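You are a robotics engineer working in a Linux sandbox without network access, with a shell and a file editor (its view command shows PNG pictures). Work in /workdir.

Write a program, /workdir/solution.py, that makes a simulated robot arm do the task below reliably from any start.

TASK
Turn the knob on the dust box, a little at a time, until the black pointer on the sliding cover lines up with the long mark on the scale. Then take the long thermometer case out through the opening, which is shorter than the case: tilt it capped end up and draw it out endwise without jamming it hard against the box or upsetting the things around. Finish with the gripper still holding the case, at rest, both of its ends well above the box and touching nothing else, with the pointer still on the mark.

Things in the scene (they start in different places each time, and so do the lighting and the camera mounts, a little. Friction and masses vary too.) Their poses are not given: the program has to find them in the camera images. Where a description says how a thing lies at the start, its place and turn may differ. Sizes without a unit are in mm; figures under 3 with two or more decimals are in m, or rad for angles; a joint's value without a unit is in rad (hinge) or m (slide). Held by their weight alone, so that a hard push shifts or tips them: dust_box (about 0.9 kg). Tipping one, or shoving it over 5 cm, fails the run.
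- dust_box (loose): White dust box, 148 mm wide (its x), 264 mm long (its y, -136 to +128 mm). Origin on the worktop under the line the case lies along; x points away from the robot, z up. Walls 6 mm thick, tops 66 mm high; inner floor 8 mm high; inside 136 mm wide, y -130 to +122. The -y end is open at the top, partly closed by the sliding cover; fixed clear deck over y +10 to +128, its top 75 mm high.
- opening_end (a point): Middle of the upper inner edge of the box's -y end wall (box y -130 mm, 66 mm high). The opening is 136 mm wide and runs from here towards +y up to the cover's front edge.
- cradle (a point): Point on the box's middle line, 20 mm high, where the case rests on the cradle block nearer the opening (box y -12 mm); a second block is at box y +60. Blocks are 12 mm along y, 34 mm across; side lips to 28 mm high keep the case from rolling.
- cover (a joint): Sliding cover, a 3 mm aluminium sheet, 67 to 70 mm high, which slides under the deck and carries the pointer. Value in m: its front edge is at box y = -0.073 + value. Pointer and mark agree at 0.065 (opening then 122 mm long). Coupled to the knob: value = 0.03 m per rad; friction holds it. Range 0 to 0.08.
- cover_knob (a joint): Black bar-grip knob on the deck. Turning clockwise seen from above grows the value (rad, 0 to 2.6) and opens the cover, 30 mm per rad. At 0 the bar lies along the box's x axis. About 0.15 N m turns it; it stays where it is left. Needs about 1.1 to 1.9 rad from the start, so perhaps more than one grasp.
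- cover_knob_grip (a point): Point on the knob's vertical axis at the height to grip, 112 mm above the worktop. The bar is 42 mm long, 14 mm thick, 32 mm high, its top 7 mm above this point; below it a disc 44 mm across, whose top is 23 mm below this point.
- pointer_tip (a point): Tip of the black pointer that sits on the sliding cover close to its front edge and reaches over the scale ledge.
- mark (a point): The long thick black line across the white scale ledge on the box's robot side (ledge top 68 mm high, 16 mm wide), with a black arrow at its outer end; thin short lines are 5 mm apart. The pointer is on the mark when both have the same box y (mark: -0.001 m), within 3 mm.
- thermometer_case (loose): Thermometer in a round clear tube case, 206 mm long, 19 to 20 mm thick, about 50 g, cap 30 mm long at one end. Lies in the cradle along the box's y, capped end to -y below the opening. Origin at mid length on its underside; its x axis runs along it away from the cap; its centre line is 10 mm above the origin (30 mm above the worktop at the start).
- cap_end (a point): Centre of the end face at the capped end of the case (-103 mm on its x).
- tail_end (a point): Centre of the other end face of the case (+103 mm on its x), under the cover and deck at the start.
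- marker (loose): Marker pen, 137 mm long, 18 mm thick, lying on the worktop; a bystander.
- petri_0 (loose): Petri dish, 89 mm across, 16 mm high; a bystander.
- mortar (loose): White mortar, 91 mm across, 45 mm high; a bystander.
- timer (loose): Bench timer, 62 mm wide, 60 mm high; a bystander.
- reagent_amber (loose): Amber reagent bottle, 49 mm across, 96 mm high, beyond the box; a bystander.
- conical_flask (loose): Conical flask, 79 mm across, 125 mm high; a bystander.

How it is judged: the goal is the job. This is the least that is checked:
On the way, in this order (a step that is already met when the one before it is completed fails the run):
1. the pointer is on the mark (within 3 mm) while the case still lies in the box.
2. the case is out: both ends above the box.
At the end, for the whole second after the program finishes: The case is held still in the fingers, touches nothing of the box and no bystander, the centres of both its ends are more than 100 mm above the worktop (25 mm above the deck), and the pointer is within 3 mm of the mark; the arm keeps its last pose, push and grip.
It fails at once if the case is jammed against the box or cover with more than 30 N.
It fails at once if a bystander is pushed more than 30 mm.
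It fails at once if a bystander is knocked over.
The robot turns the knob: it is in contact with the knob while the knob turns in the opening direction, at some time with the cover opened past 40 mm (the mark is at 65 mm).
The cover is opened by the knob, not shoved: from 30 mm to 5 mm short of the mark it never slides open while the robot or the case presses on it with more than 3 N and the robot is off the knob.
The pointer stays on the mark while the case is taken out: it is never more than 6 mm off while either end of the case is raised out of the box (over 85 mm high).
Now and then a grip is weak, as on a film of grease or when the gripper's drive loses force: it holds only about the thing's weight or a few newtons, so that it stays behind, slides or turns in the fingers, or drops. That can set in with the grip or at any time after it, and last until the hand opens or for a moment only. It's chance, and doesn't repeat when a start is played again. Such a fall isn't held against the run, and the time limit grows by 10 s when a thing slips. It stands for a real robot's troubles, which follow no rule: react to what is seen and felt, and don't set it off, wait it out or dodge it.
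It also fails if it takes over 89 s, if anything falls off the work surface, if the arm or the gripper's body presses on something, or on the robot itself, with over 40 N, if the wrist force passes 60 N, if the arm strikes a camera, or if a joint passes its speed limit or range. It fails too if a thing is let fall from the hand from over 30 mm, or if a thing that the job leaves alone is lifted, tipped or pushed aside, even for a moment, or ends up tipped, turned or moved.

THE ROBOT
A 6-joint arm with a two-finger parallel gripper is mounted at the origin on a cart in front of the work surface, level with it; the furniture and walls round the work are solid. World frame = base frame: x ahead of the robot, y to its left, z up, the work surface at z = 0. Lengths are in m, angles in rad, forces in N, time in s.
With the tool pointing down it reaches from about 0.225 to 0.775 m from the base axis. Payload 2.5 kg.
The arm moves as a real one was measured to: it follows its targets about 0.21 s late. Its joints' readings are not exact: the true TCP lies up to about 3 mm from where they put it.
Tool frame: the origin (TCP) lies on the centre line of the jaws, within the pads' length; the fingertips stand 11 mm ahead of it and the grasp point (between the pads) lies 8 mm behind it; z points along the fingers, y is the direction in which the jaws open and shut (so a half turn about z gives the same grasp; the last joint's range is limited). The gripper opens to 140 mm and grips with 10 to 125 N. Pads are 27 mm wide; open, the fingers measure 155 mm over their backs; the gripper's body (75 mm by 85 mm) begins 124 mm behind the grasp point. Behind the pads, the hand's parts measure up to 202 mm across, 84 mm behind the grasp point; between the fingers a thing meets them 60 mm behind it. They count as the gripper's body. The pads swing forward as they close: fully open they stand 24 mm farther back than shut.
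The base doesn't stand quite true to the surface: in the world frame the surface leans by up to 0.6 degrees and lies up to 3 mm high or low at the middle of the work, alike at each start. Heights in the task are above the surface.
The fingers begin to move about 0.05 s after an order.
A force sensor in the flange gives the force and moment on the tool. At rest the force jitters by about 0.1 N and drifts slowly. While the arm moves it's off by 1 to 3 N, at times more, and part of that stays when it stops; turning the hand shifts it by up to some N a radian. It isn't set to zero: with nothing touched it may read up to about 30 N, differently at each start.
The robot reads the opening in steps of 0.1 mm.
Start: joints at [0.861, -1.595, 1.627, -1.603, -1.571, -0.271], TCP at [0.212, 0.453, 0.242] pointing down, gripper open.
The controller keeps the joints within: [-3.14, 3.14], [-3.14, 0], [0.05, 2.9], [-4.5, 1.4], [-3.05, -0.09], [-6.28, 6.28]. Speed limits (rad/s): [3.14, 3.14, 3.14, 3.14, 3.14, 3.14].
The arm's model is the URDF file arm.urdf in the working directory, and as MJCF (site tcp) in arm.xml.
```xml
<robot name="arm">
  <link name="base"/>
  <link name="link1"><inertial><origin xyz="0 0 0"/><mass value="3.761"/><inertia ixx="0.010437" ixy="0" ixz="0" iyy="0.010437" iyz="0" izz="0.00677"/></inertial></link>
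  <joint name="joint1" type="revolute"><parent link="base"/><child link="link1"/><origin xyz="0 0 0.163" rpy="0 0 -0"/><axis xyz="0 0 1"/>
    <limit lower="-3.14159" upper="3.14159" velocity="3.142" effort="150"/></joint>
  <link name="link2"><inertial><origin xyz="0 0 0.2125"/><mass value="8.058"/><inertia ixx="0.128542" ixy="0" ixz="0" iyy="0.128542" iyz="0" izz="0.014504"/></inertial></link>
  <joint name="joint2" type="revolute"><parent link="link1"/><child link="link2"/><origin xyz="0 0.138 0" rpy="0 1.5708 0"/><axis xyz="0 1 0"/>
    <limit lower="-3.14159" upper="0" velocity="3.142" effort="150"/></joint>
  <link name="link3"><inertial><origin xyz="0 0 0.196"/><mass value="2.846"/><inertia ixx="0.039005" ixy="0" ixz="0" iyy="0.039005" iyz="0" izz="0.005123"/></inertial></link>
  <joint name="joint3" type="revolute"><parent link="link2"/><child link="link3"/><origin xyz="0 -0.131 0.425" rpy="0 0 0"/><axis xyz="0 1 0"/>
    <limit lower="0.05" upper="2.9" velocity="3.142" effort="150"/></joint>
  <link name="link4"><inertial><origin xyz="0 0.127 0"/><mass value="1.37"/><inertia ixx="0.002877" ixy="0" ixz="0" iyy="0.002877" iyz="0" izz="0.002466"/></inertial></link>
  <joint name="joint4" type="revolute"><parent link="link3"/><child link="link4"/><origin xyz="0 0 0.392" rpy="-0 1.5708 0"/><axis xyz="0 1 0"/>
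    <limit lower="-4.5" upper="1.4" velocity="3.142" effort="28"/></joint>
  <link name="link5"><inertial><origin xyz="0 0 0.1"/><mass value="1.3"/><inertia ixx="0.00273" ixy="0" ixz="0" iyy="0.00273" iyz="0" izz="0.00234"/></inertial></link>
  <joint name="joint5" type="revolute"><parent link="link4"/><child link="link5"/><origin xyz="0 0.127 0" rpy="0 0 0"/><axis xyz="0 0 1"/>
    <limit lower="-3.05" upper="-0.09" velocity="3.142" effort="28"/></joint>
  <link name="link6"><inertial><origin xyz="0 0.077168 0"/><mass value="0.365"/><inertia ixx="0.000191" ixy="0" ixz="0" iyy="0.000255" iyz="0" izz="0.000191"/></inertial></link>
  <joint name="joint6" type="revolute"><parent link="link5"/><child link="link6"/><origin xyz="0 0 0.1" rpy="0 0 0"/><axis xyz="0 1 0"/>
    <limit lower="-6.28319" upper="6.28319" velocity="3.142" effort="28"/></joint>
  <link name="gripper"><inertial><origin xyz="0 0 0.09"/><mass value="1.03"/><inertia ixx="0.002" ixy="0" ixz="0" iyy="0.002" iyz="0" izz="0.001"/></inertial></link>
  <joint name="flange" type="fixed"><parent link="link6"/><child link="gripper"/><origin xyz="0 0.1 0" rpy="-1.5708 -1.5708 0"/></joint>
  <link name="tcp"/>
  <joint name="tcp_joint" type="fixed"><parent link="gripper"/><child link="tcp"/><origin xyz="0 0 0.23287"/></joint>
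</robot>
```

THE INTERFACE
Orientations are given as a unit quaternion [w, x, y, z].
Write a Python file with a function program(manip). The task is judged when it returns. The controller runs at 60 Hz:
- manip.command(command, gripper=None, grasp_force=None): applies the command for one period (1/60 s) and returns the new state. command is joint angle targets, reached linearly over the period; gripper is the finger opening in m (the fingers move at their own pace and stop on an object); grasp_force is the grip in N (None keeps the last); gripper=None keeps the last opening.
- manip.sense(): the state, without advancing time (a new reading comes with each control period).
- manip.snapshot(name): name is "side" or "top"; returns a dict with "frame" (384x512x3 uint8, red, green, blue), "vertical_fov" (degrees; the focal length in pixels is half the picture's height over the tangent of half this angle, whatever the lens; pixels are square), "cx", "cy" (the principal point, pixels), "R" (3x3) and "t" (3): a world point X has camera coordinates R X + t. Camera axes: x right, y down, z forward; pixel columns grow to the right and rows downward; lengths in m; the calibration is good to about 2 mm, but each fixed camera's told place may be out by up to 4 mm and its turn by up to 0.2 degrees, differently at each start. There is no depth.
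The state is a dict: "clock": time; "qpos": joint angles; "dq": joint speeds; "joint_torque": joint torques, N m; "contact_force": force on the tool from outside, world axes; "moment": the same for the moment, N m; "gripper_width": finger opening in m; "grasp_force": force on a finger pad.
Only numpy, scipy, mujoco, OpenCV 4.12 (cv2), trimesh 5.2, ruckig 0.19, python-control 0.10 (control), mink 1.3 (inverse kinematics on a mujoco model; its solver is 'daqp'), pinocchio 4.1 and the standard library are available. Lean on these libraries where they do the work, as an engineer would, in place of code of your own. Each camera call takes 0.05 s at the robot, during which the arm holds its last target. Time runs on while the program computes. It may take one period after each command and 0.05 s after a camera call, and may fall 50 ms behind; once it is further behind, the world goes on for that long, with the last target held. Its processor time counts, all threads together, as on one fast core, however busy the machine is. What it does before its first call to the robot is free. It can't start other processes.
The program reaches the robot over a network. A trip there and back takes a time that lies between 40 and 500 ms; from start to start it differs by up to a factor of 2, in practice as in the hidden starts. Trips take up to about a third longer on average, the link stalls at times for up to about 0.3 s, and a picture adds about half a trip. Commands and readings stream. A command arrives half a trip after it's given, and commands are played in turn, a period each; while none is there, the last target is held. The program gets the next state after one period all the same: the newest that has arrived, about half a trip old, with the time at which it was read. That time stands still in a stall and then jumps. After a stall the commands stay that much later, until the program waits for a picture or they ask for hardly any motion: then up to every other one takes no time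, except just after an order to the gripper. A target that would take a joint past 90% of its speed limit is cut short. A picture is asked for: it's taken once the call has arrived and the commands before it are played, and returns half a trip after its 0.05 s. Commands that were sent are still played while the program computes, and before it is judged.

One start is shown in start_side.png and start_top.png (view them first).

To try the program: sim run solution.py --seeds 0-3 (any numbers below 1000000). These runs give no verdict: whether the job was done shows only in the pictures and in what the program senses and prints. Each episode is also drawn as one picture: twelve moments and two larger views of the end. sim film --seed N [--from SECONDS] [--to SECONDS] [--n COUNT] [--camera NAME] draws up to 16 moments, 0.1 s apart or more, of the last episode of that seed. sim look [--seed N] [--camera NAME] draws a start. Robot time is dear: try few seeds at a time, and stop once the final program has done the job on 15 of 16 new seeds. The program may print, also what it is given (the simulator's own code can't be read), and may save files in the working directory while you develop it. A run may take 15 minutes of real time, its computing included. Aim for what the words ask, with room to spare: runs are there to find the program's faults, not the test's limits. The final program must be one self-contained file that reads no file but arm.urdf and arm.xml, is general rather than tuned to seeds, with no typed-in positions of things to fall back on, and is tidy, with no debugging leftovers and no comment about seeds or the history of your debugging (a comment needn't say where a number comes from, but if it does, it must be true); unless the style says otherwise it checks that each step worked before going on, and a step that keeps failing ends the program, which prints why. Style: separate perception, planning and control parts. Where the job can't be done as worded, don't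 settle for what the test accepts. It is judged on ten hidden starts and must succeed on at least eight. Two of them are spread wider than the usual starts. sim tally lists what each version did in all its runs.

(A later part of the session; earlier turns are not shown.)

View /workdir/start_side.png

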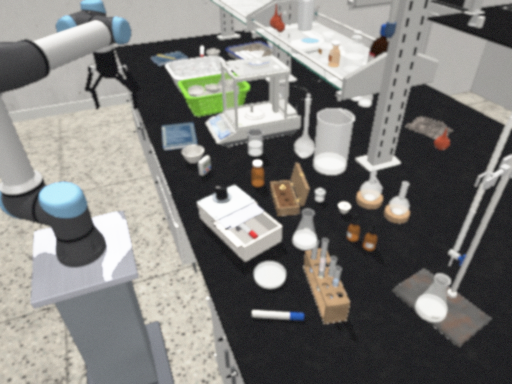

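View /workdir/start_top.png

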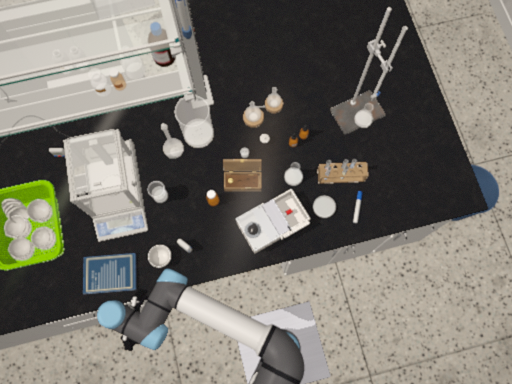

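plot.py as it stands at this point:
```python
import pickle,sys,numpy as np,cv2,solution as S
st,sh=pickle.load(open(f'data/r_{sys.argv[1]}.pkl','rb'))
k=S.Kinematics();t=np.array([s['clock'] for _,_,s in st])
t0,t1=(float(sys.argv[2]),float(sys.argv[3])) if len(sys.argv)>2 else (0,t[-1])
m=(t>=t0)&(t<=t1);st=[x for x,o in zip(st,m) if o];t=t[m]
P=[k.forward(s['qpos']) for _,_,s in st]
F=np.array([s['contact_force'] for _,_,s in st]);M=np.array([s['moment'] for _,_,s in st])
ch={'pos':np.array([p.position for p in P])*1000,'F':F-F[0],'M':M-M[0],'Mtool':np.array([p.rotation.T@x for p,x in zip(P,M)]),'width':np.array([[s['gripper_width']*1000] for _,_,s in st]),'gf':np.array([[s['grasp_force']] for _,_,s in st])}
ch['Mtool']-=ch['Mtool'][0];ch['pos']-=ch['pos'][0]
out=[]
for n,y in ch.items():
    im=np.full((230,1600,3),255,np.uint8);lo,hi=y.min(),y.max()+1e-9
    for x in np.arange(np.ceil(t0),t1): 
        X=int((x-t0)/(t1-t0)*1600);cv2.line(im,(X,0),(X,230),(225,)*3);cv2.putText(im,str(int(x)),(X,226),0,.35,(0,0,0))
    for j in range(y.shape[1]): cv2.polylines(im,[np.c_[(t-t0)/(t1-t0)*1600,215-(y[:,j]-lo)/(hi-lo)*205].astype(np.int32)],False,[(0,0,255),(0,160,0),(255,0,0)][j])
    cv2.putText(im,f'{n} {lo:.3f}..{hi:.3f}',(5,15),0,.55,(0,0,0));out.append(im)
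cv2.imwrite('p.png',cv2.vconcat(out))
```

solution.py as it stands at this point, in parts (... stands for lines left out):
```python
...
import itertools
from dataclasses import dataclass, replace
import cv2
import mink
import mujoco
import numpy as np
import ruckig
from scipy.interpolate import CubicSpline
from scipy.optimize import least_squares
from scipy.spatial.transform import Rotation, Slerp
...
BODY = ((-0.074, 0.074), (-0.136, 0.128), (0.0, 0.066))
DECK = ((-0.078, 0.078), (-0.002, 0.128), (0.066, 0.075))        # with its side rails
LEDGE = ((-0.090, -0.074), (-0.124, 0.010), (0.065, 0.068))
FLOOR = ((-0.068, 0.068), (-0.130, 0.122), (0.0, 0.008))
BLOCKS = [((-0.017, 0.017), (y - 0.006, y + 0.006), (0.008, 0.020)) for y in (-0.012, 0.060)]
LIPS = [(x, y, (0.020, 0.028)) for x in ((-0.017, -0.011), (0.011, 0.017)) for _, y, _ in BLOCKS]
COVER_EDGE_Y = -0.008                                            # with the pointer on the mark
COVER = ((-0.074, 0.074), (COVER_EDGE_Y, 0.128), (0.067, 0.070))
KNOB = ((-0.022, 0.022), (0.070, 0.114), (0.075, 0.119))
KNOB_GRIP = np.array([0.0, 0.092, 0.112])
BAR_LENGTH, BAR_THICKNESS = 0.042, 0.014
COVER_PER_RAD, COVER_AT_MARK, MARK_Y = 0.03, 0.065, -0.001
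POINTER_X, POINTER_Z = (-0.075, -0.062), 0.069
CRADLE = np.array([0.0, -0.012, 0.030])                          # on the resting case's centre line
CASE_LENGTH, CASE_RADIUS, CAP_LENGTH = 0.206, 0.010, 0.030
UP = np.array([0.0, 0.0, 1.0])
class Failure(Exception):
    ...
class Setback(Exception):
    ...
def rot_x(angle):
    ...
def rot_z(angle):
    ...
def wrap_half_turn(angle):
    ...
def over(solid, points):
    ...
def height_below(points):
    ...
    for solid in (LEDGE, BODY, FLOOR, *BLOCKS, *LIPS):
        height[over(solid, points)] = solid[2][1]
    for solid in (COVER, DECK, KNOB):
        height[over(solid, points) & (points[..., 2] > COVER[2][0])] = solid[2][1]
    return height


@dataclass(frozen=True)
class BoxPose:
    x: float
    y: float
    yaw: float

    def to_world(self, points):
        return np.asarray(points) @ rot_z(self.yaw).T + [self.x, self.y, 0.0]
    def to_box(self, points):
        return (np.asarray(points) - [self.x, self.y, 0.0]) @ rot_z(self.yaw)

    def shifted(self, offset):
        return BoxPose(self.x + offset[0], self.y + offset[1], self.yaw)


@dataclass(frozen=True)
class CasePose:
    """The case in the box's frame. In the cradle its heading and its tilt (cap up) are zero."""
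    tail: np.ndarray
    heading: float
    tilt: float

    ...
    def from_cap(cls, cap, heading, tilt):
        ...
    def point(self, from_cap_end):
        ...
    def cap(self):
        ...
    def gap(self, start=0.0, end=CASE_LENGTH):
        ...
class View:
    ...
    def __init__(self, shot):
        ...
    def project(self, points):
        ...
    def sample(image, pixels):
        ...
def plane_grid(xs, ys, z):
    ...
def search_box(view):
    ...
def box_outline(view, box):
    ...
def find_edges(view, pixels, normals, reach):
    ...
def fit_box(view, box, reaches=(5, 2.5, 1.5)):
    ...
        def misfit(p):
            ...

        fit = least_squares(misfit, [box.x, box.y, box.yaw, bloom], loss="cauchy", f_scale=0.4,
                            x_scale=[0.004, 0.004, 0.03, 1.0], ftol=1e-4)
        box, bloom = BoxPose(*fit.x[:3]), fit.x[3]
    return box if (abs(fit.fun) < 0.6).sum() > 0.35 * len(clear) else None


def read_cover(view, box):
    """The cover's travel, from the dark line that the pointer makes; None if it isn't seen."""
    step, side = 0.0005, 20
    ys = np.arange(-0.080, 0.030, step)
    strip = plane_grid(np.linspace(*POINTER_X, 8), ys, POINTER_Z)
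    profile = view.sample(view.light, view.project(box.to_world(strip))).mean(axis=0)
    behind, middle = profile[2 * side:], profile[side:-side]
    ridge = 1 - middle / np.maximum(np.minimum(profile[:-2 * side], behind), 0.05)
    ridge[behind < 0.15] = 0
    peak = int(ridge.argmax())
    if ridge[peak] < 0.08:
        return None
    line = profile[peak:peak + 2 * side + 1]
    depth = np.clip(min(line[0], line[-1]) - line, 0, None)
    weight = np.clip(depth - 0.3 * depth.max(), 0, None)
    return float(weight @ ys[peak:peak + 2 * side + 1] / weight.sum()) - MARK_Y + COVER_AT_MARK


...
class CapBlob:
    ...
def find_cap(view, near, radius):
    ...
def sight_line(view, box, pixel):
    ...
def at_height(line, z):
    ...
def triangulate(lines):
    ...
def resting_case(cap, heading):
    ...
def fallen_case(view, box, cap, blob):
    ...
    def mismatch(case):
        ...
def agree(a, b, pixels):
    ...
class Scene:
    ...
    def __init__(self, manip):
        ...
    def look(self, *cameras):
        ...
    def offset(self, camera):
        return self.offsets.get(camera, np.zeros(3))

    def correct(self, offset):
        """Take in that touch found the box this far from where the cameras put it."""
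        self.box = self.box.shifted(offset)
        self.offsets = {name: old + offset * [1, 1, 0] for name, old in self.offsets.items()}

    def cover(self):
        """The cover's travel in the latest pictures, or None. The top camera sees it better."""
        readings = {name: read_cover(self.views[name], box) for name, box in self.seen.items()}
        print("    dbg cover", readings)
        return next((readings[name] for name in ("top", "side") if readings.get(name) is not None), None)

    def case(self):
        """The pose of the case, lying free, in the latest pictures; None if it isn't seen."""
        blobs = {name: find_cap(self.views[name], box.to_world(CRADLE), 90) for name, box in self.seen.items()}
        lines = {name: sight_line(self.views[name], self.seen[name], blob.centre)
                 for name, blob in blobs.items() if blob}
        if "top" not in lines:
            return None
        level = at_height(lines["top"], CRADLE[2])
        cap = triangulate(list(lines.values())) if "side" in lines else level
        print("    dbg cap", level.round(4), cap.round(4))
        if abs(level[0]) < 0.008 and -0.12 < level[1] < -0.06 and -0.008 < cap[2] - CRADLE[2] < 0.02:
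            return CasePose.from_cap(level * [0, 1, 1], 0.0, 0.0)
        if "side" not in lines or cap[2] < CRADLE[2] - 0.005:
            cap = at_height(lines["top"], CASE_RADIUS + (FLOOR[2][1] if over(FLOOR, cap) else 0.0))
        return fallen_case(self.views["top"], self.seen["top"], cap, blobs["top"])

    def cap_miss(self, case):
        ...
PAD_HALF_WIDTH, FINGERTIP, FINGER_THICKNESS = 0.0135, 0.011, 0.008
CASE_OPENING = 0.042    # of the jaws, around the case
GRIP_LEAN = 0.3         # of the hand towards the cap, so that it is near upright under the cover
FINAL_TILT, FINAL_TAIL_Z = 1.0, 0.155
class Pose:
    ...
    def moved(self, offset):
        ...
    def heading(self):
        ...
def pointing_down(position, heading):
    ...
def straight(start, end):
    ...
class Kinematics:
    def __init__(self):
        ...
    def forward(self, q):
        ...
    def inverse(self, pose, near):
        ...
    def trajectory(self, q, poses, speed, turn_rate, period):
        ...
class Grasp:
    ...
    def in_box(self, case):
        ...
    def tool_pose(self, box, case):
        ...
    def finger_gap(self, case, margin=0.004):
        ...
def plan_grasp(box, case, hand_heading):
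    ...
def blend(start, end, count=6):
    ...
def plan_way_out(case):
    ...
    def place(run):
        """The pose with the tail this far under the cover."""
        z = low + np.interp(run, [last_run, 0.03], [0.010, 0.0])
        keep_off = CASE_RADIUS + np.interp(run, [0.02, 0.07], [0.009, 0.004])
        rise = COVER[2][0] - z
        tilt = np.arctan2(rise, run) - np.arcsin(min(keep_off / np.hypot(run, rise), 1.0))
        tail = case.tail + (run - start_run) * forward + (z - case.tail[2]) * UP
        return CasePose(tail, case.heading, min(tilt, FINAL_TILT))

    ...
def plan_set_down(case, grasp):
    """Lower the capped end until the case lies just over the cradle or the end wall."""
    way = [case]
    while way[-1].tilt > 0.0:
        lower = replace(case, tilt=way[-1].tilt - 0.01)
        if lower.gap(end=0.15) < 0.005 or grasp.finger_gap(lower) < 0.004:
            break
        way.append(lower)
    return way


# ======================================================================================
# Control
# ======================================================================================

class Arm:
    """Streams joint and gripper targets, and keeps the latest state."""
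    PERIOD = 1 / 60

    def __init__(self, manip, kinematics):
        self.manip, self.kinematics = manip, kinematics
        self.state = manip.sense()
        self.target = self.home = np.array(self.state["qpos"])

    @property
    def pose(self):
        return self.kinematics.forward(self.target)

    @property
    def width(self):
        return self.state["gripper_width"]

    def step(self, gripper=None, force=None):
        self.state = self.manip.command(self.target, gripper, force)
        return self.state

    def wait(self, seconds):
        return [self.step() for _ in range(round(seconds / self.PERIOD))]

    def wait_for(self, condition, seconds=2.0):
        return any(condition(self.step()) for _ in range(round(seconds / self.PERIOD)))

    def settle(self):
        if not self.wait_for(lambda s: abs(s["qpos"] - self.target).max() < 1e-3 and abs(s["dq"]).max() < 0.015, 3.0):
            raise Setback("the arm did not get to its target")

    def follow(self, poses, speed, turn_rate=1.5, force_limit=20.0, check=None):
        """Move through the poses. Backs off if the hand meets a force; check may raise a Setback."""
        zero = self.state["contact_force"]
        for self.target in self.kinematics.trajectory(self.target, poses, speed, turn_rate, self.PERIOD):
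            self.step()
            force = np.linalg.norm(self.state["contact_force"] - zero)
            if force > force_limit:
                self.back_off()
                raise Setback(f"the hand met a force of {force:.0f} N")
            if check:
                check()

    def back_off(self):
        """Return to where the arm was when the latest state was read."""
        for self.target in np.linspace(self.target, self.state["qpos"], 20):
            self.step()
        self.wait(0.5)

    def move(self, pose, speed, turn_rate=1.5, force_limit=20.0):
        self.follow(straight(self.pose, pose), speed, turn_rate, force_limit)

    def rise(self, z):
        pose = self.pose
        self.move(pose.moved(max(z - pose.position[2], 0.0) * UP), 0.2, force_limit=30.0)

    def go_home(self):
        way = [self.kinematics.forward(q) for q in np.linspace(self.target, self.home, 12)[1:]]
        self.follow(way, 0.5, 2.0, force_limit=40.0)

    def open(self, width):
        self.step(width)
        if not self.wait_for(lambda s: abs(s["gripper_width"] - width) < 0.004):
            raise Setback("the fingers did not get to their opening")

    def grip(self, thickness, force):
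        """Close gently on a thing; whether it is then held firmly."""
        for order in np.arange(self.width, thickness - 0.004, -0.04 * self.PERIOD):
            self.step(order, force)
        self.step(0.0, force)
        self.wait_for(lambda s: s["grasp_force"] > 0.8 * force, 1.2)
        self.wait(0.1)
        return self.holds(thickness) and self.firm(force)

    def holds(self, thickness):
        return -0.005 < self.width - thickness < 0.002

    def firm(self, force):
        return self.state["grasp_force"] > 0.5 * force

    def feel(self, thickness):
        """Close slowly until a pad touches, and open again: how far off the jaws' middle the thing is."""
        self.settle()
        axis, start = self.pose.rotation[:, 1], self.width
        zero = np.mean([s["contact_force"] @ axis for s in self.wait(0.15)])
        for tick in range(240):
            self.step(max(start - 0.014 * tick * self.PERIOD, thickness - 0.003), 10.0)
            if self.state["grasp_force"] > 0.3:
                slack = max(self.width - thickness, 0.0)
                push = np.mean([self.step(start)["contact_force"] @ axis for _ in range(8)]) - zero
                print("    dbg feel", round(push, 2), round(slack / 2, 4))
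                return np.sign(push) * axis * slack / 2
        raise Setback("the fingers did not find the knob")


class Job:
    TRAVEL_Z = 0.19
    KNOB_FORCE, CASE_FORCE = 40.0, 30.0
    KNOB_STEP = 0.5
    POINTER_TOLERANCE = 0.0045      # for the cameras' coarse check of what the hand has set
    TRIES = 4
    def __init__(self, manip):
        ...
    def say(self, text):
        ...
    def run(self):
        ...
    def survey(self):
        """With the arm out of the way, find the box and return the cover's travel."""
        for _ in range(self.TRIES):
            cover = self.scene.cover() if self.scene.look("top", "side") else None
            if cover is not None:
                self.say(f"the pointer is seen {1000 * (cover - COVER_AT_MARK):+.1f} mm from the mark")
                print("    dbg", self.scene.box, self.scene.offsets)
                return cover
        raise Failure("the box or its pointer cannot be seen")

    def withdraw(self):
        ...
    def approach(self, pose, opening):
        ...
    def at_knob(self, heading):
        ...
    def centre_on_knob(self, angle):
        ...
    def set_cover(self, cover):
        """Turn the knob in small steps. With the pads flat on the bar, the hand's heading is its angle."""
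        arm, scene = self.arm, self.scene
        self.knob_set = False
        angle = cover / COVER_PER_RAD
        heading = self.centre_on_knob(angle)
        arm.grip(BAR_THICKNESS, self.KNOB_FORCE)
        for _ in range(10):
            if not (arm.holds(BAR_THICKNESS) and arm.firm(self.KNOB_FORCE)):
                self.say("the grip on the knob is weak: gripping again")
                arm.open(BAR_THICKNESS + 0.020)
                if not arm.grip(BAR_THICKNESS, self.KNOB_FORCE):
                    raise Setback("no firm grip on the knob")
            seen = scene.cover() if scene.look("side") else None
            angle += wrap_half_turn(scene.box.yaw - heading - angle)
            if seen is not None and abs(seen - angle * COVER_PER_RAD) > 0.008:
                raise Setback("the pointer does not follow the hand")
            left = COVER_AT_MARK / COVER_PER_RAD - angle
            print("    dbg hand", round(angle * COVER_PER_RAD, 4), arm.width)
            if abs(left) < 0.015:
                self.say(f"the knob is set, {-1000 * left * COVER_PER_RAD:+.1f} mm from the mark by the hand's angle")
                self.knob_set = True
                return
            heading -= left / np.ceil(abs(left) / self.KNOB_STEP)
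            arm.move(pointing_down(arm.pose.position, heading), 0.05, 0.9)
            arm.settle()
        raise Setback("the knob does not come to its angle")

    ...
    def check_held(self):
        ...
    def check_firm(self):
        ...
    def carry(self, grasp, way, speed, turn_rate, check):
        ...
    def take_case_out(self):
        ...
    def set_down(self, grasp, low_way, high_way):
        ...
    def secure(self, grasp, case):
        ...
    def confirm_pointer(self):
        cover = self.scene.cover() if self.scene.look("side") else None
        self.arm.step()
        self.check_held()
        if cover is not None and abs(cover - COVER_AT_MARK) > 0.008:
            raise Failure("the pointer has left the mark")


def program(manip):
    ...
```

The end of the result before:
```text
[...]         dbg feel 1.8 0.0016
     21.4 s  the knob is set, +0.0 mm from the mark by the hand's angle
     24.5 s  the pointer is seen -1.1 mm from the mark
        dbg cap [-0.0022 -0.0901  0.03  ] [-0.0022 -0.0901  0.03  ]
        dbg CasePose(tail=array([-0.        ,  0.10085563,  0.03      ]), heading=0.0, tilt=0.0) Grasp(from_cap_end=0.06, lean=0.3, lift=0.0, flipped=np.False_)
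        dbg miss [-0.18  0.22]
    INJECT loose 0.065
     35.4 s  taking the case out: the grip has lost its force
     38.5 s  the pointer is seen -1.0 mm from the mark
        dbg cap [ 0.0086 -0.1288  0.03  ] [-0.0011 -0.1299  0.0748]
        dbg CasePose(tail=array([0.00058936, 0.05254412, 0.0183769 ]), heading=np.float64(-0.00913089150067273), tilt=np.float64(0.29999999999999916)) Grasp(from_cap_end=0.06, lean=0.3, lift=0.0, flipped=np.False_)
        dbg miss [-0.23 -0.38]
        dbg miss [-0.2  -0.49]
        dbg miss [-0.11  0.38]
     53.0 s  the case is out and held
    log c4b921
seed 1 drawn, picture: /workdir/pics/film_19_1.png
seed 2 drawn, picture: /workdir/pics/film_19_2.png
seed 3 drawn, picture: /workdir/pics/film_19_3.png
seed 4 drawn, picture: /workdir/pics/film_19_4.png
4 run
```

```bash
cd /workdir; python plot.py b912bd 25 30; python - <<'E'
import pickle,glob,numpy as np,cv2,solution as S
rows=[]
for fn in sorted(glob.glob('data/r_*')):
    st,sh=pickle.load(open(fn,'rb'))
    i=[k for k,x in enumerate(sh) if x[0]=='top'][1];r=[]
    b=S.search_box(S.View(sh[i][1]))
    for k in(i,i+1):
        v=S.View(sh[k][1]);b=S.fit_box(v,b)
        G=S.plane_grid(np.arange(-.04,-.1,-.0002),np.arange(.04,-.04,-.0002),.069)
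        uv=v.project(b.to_world(G)).astype(np.float32)
        for I in(cv2.INTER_NEAREST,cv2.INTER_CUBIC):
            im=cv2.remap(v.rgb,uv,None,I).clip(0,255).astype(np.uint8)[...,::-1].copy()
            cv2.line(im,(205,0),(205,40),(0,0,255));cv2.putText(im,f'{fn[7:13]} {1000*S.read_cover(v,b)-65:.1f}',(0,20),0,.6,(255,0,0),2);r.append(im)
    rows.append(cv2.hconcat(r))
cv2.imwrite('z.png',cv2.vconcat(rows))
E
```

View /workdir/z.png

View /workdir/p.png

View /workdir/pics/film_19_3.png

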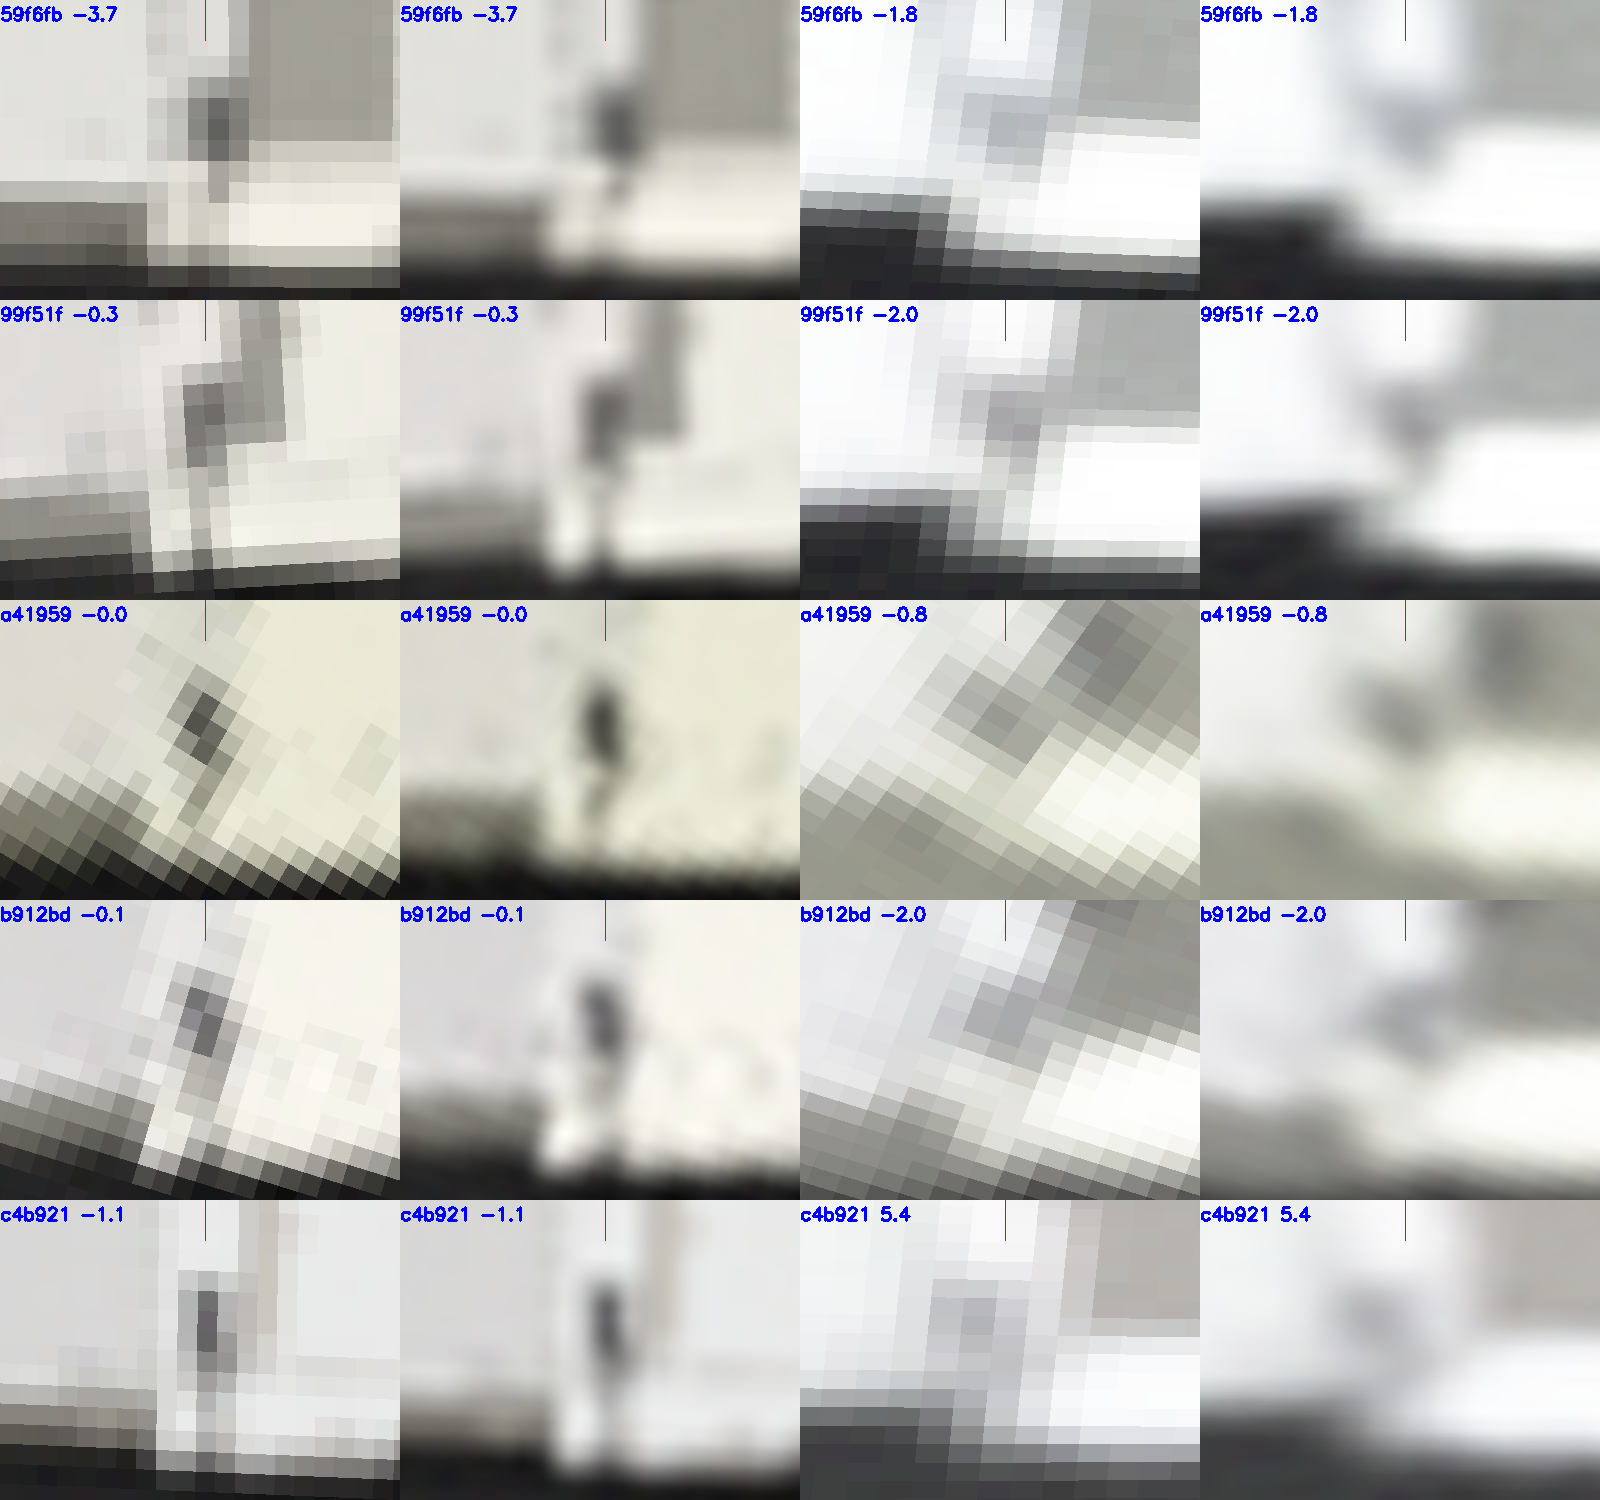

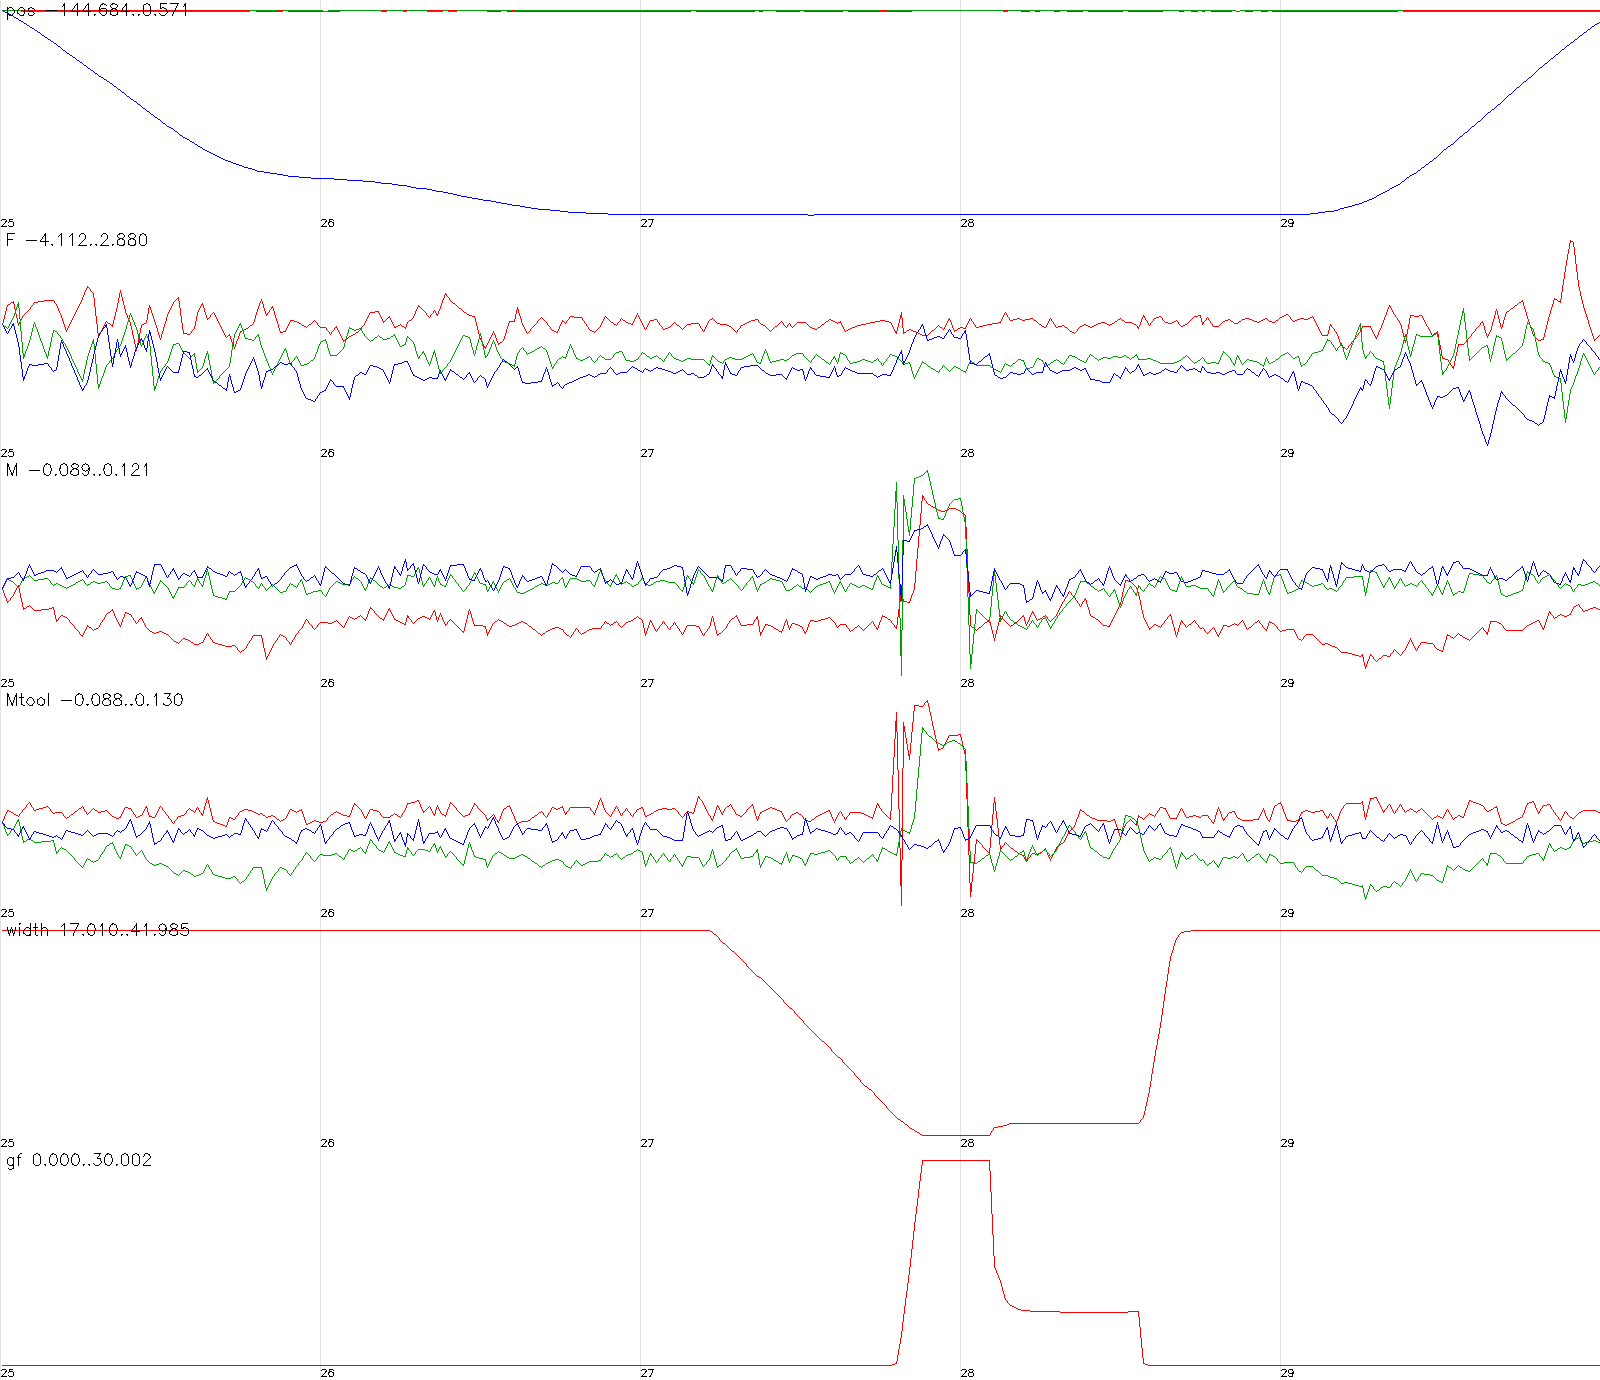

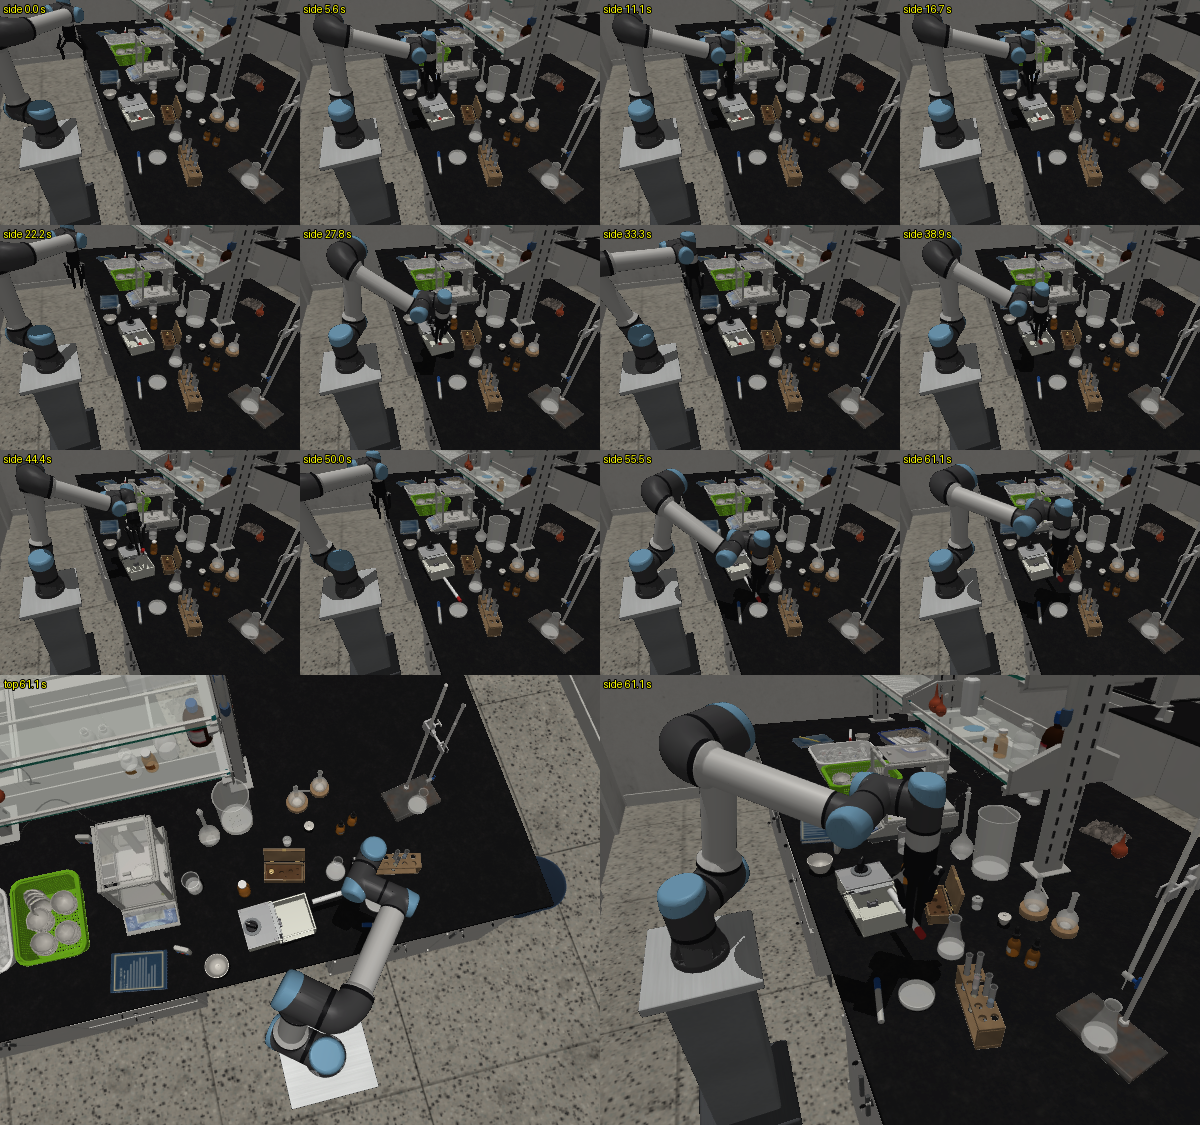

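```bash
cd /workdir; python - <<'E'
s=open('solution.py').read()
def R(a,b):
    global s
    assert s.count(a)==1,a
    s=s.replace(a,b)
a=s.index("def read_cover");b=s.index("@dataclass(frozen=True)\nclass CapBlob")
s=s[:a]+'''def read_cover(view, box, expected=None):
    """The cover's travel, from the dark line that the pointer makes; None if it isn't seen.

    A line near the expected travel is preferred, as the hand's shadow can make others.
    """
    side = 20
    ys = np.arange(-0.080, 0.030, 0.0005)
    travels = ys - MARK_Y + COVER_AT_MARK
    strip = plane_grid(np.linspace(*POINTER_X, 8), ys, POINTER_Z)
    profile = view.sample(view.light, view.project(box.to_world(strip))).mean(axis=0)
    before, middle, behind = profile[:-2 * side], profile[side:-side], profile[2 * side:]
    ridge = 1 - middle / np.maximum(np.minimum(before, behind), 0.01)
    ridge[(ridge < 0.08) | (behind < 0.15)] = 0
    if not ridge.any():
        return None
    if expected is not None:
        ridge += (ridge > 0) & (abs(travels[side:-side] - expected) < 0.006)
    window = ridge.argmax() + np.arange(2 * side + 1)
    depth = np.clip(profile[window[[0, -1]]].min() - profile[window], 0, None)
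    return float(np.average(travels[window], weights=np.clip(depth - 0.3 * depth.max(), 0, None)))


'''+s[b:]
a=s.index("    def cover(self)");b=s.index("    def case(self)")
s=s[:a]+'''    def cover(self, expected=None):
        """The cover's travel in the latest pictures, or None. The top camera sees it better."""
        readings = {name: read_cover(self.views[name], box, expected) for name, box in self.seen.items()}
        print("    dbg cover", readings)
        top, side = readings.get("top"), readings.get("side")
        if top is None or side is None or abs(top - side) > 0.01:
            return side if top is None else top
        return (2 * top + side) / 3

'''+s[b:]
R('cover = self.scene.cover() if self.scene.look("top", "side") else None','found = self.scene.look("top", "side")\n            cover = self.scene.cover(COVER_AT_MARK if self.knob_set else None) if found else None')
R('''            seen = scene.cover() if scene.look("side") else None
            angle += wrap_half_turn(scene.box.yaw - heading - angle)
            if seen is not None and abs(seen - angle * COVER_PER_RAD) > 0.008:
''','''            found = scene.look("side")
            angle += wrap_half_turn(scene.box.yaw - heading - angle)
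            seen = scene.cover(angle * COVER_PER_RAD) if found else None
            if seen is not None and abs(seen - angle * COVER_PER_RAD) > self.SIDE_TOLERANCE:
''')
R('self.scene.cover() if self.scene.look("side")','self.scene.cover(COVER_AT_MARK) if self.scene.look("side")')
R("COVER_AT_MARK) > 0.008","COVER_AT_MARK) > self.SIDE_TOLERANCE")
R("    POINTER_TOLERANCE = 0.0045      # for the cameras' coarse check of what the hand has set\n","    # A pixel is about 4 mm, so the cameras can only check coarsely what the hand has set.\n    POINTER_TOLERANCE, SIDE_TOLERANCE = 0.0045, 0.010\n")
R("""        z = low + np.interp(run, [last_run, 0.03], [0.010, 0.0])
""","""        overhang = max(COVER_EDGE_Y + run - BLOCKS[1][1][1], 0.0)    # lets the tail dip behind the far block
        z = low + np.interp(run, [last_run, 0.03], [0.010, 0.0]) - 0.25 * overhang
""")
open('solution.py','w').write(s)
import solution as S,numpy as np
for y in(.097,.105,.118):
  c=S.CasePose(np.array([0,y,.03]),0.,0.)
  for leg in S.plan_way_out(c)[:2]:
    print([(round(p.tail[1]*1e3),round(p.tail[2]*1e3),round(float(p.tilt),2),round(p.gap(0,.03)*1e3),round(float(p.gap(.12))*1e3,1)) for p in leg])
E
```

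```text
[(97, 29, 0.04, 19, 0.6), (97, 29, 0.08, 25, 1.2), (97, 28, 0.12, 32, 1.8), (97, 27, 0.17, 38, 2.4), (97, 26, 0.21, 45, 3.4), (97, 26, 0.25, 51, 4.0)]
[(91, 27, 0.25, 53, 3.7), (86, 29, 0.25, 54, 3.8), (80, 30, 0.25, 56, 4.0), (74, 31, 0.25, 57, 3.7), (68, 33, 0.25, 8, 3.8), (63, 34, 0.26, 9, 3.5), (57, 34, 0.28, 11, 3.5), (51, 34, 0.29, 12, 15.5), (45, 34, 0.31, 14, 15.5), (40, 34, 0.33, 16, 15.5), (34, 34, 0.36, 19, 15.5)]
[(105, 29, 0.04, 18, 0.6), (105, 28, 0.08, 25, 1.3), (105, 27, 0.12, 31, 1.9), (105, 26, 0.17, 37, 2.5), (105, 25, 0.21, 43, 3.1), (105, 24, 0.25, 49, 3.7)]
[(99, 25, 0.25, 51, 4.0), (92, 27, 0.25, 53, 3.9), (86, 29, 0.25, 54, 3.8), (79, 30, 0.25, 56, 3.7), (73, 32, 0.25, 58, 3.6), (66, 33, 0.25, 8, 3.9), (60, 34, 0.27, 10, 3.5), (53, 34, 0.29, 11, 15.5), (47, 34, 0.3, 13, 15.5), (40, 34, 0.33, 15, 15.5), (34, 34, 0.36, 19, 15.5)]
[(118, 28, 0.04, 18, 0.6), (118, 27, 0.08, 23, 1.2), (118, 25, 0.12, 29, 1.8), (118, 24, 0.17, 35, 2.7), (118, 22, 0.21, 40, 3.3), (118, 21, 0.25, 46, 2.5)]
[(110, 22, 0.25, 48, 4.1), (103, 24, 0.25, 50, 3.9), (95, 26, 0.25, 52, 4.0), (87, 28, 0.25, 54, 3.8), (80, 30, 0.25, 56, 4.0), (72, 32, 0.25, 58, 3.7), (65, 34, 0.26, 9, 3.5), (57, 34, 0.28, 11, 3.5), (49, 34, 0.3, 12, 15.5), (42, 34, 0.32, 15, 15.5), (34, 34, 0.36, 19, 15.5)]
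```

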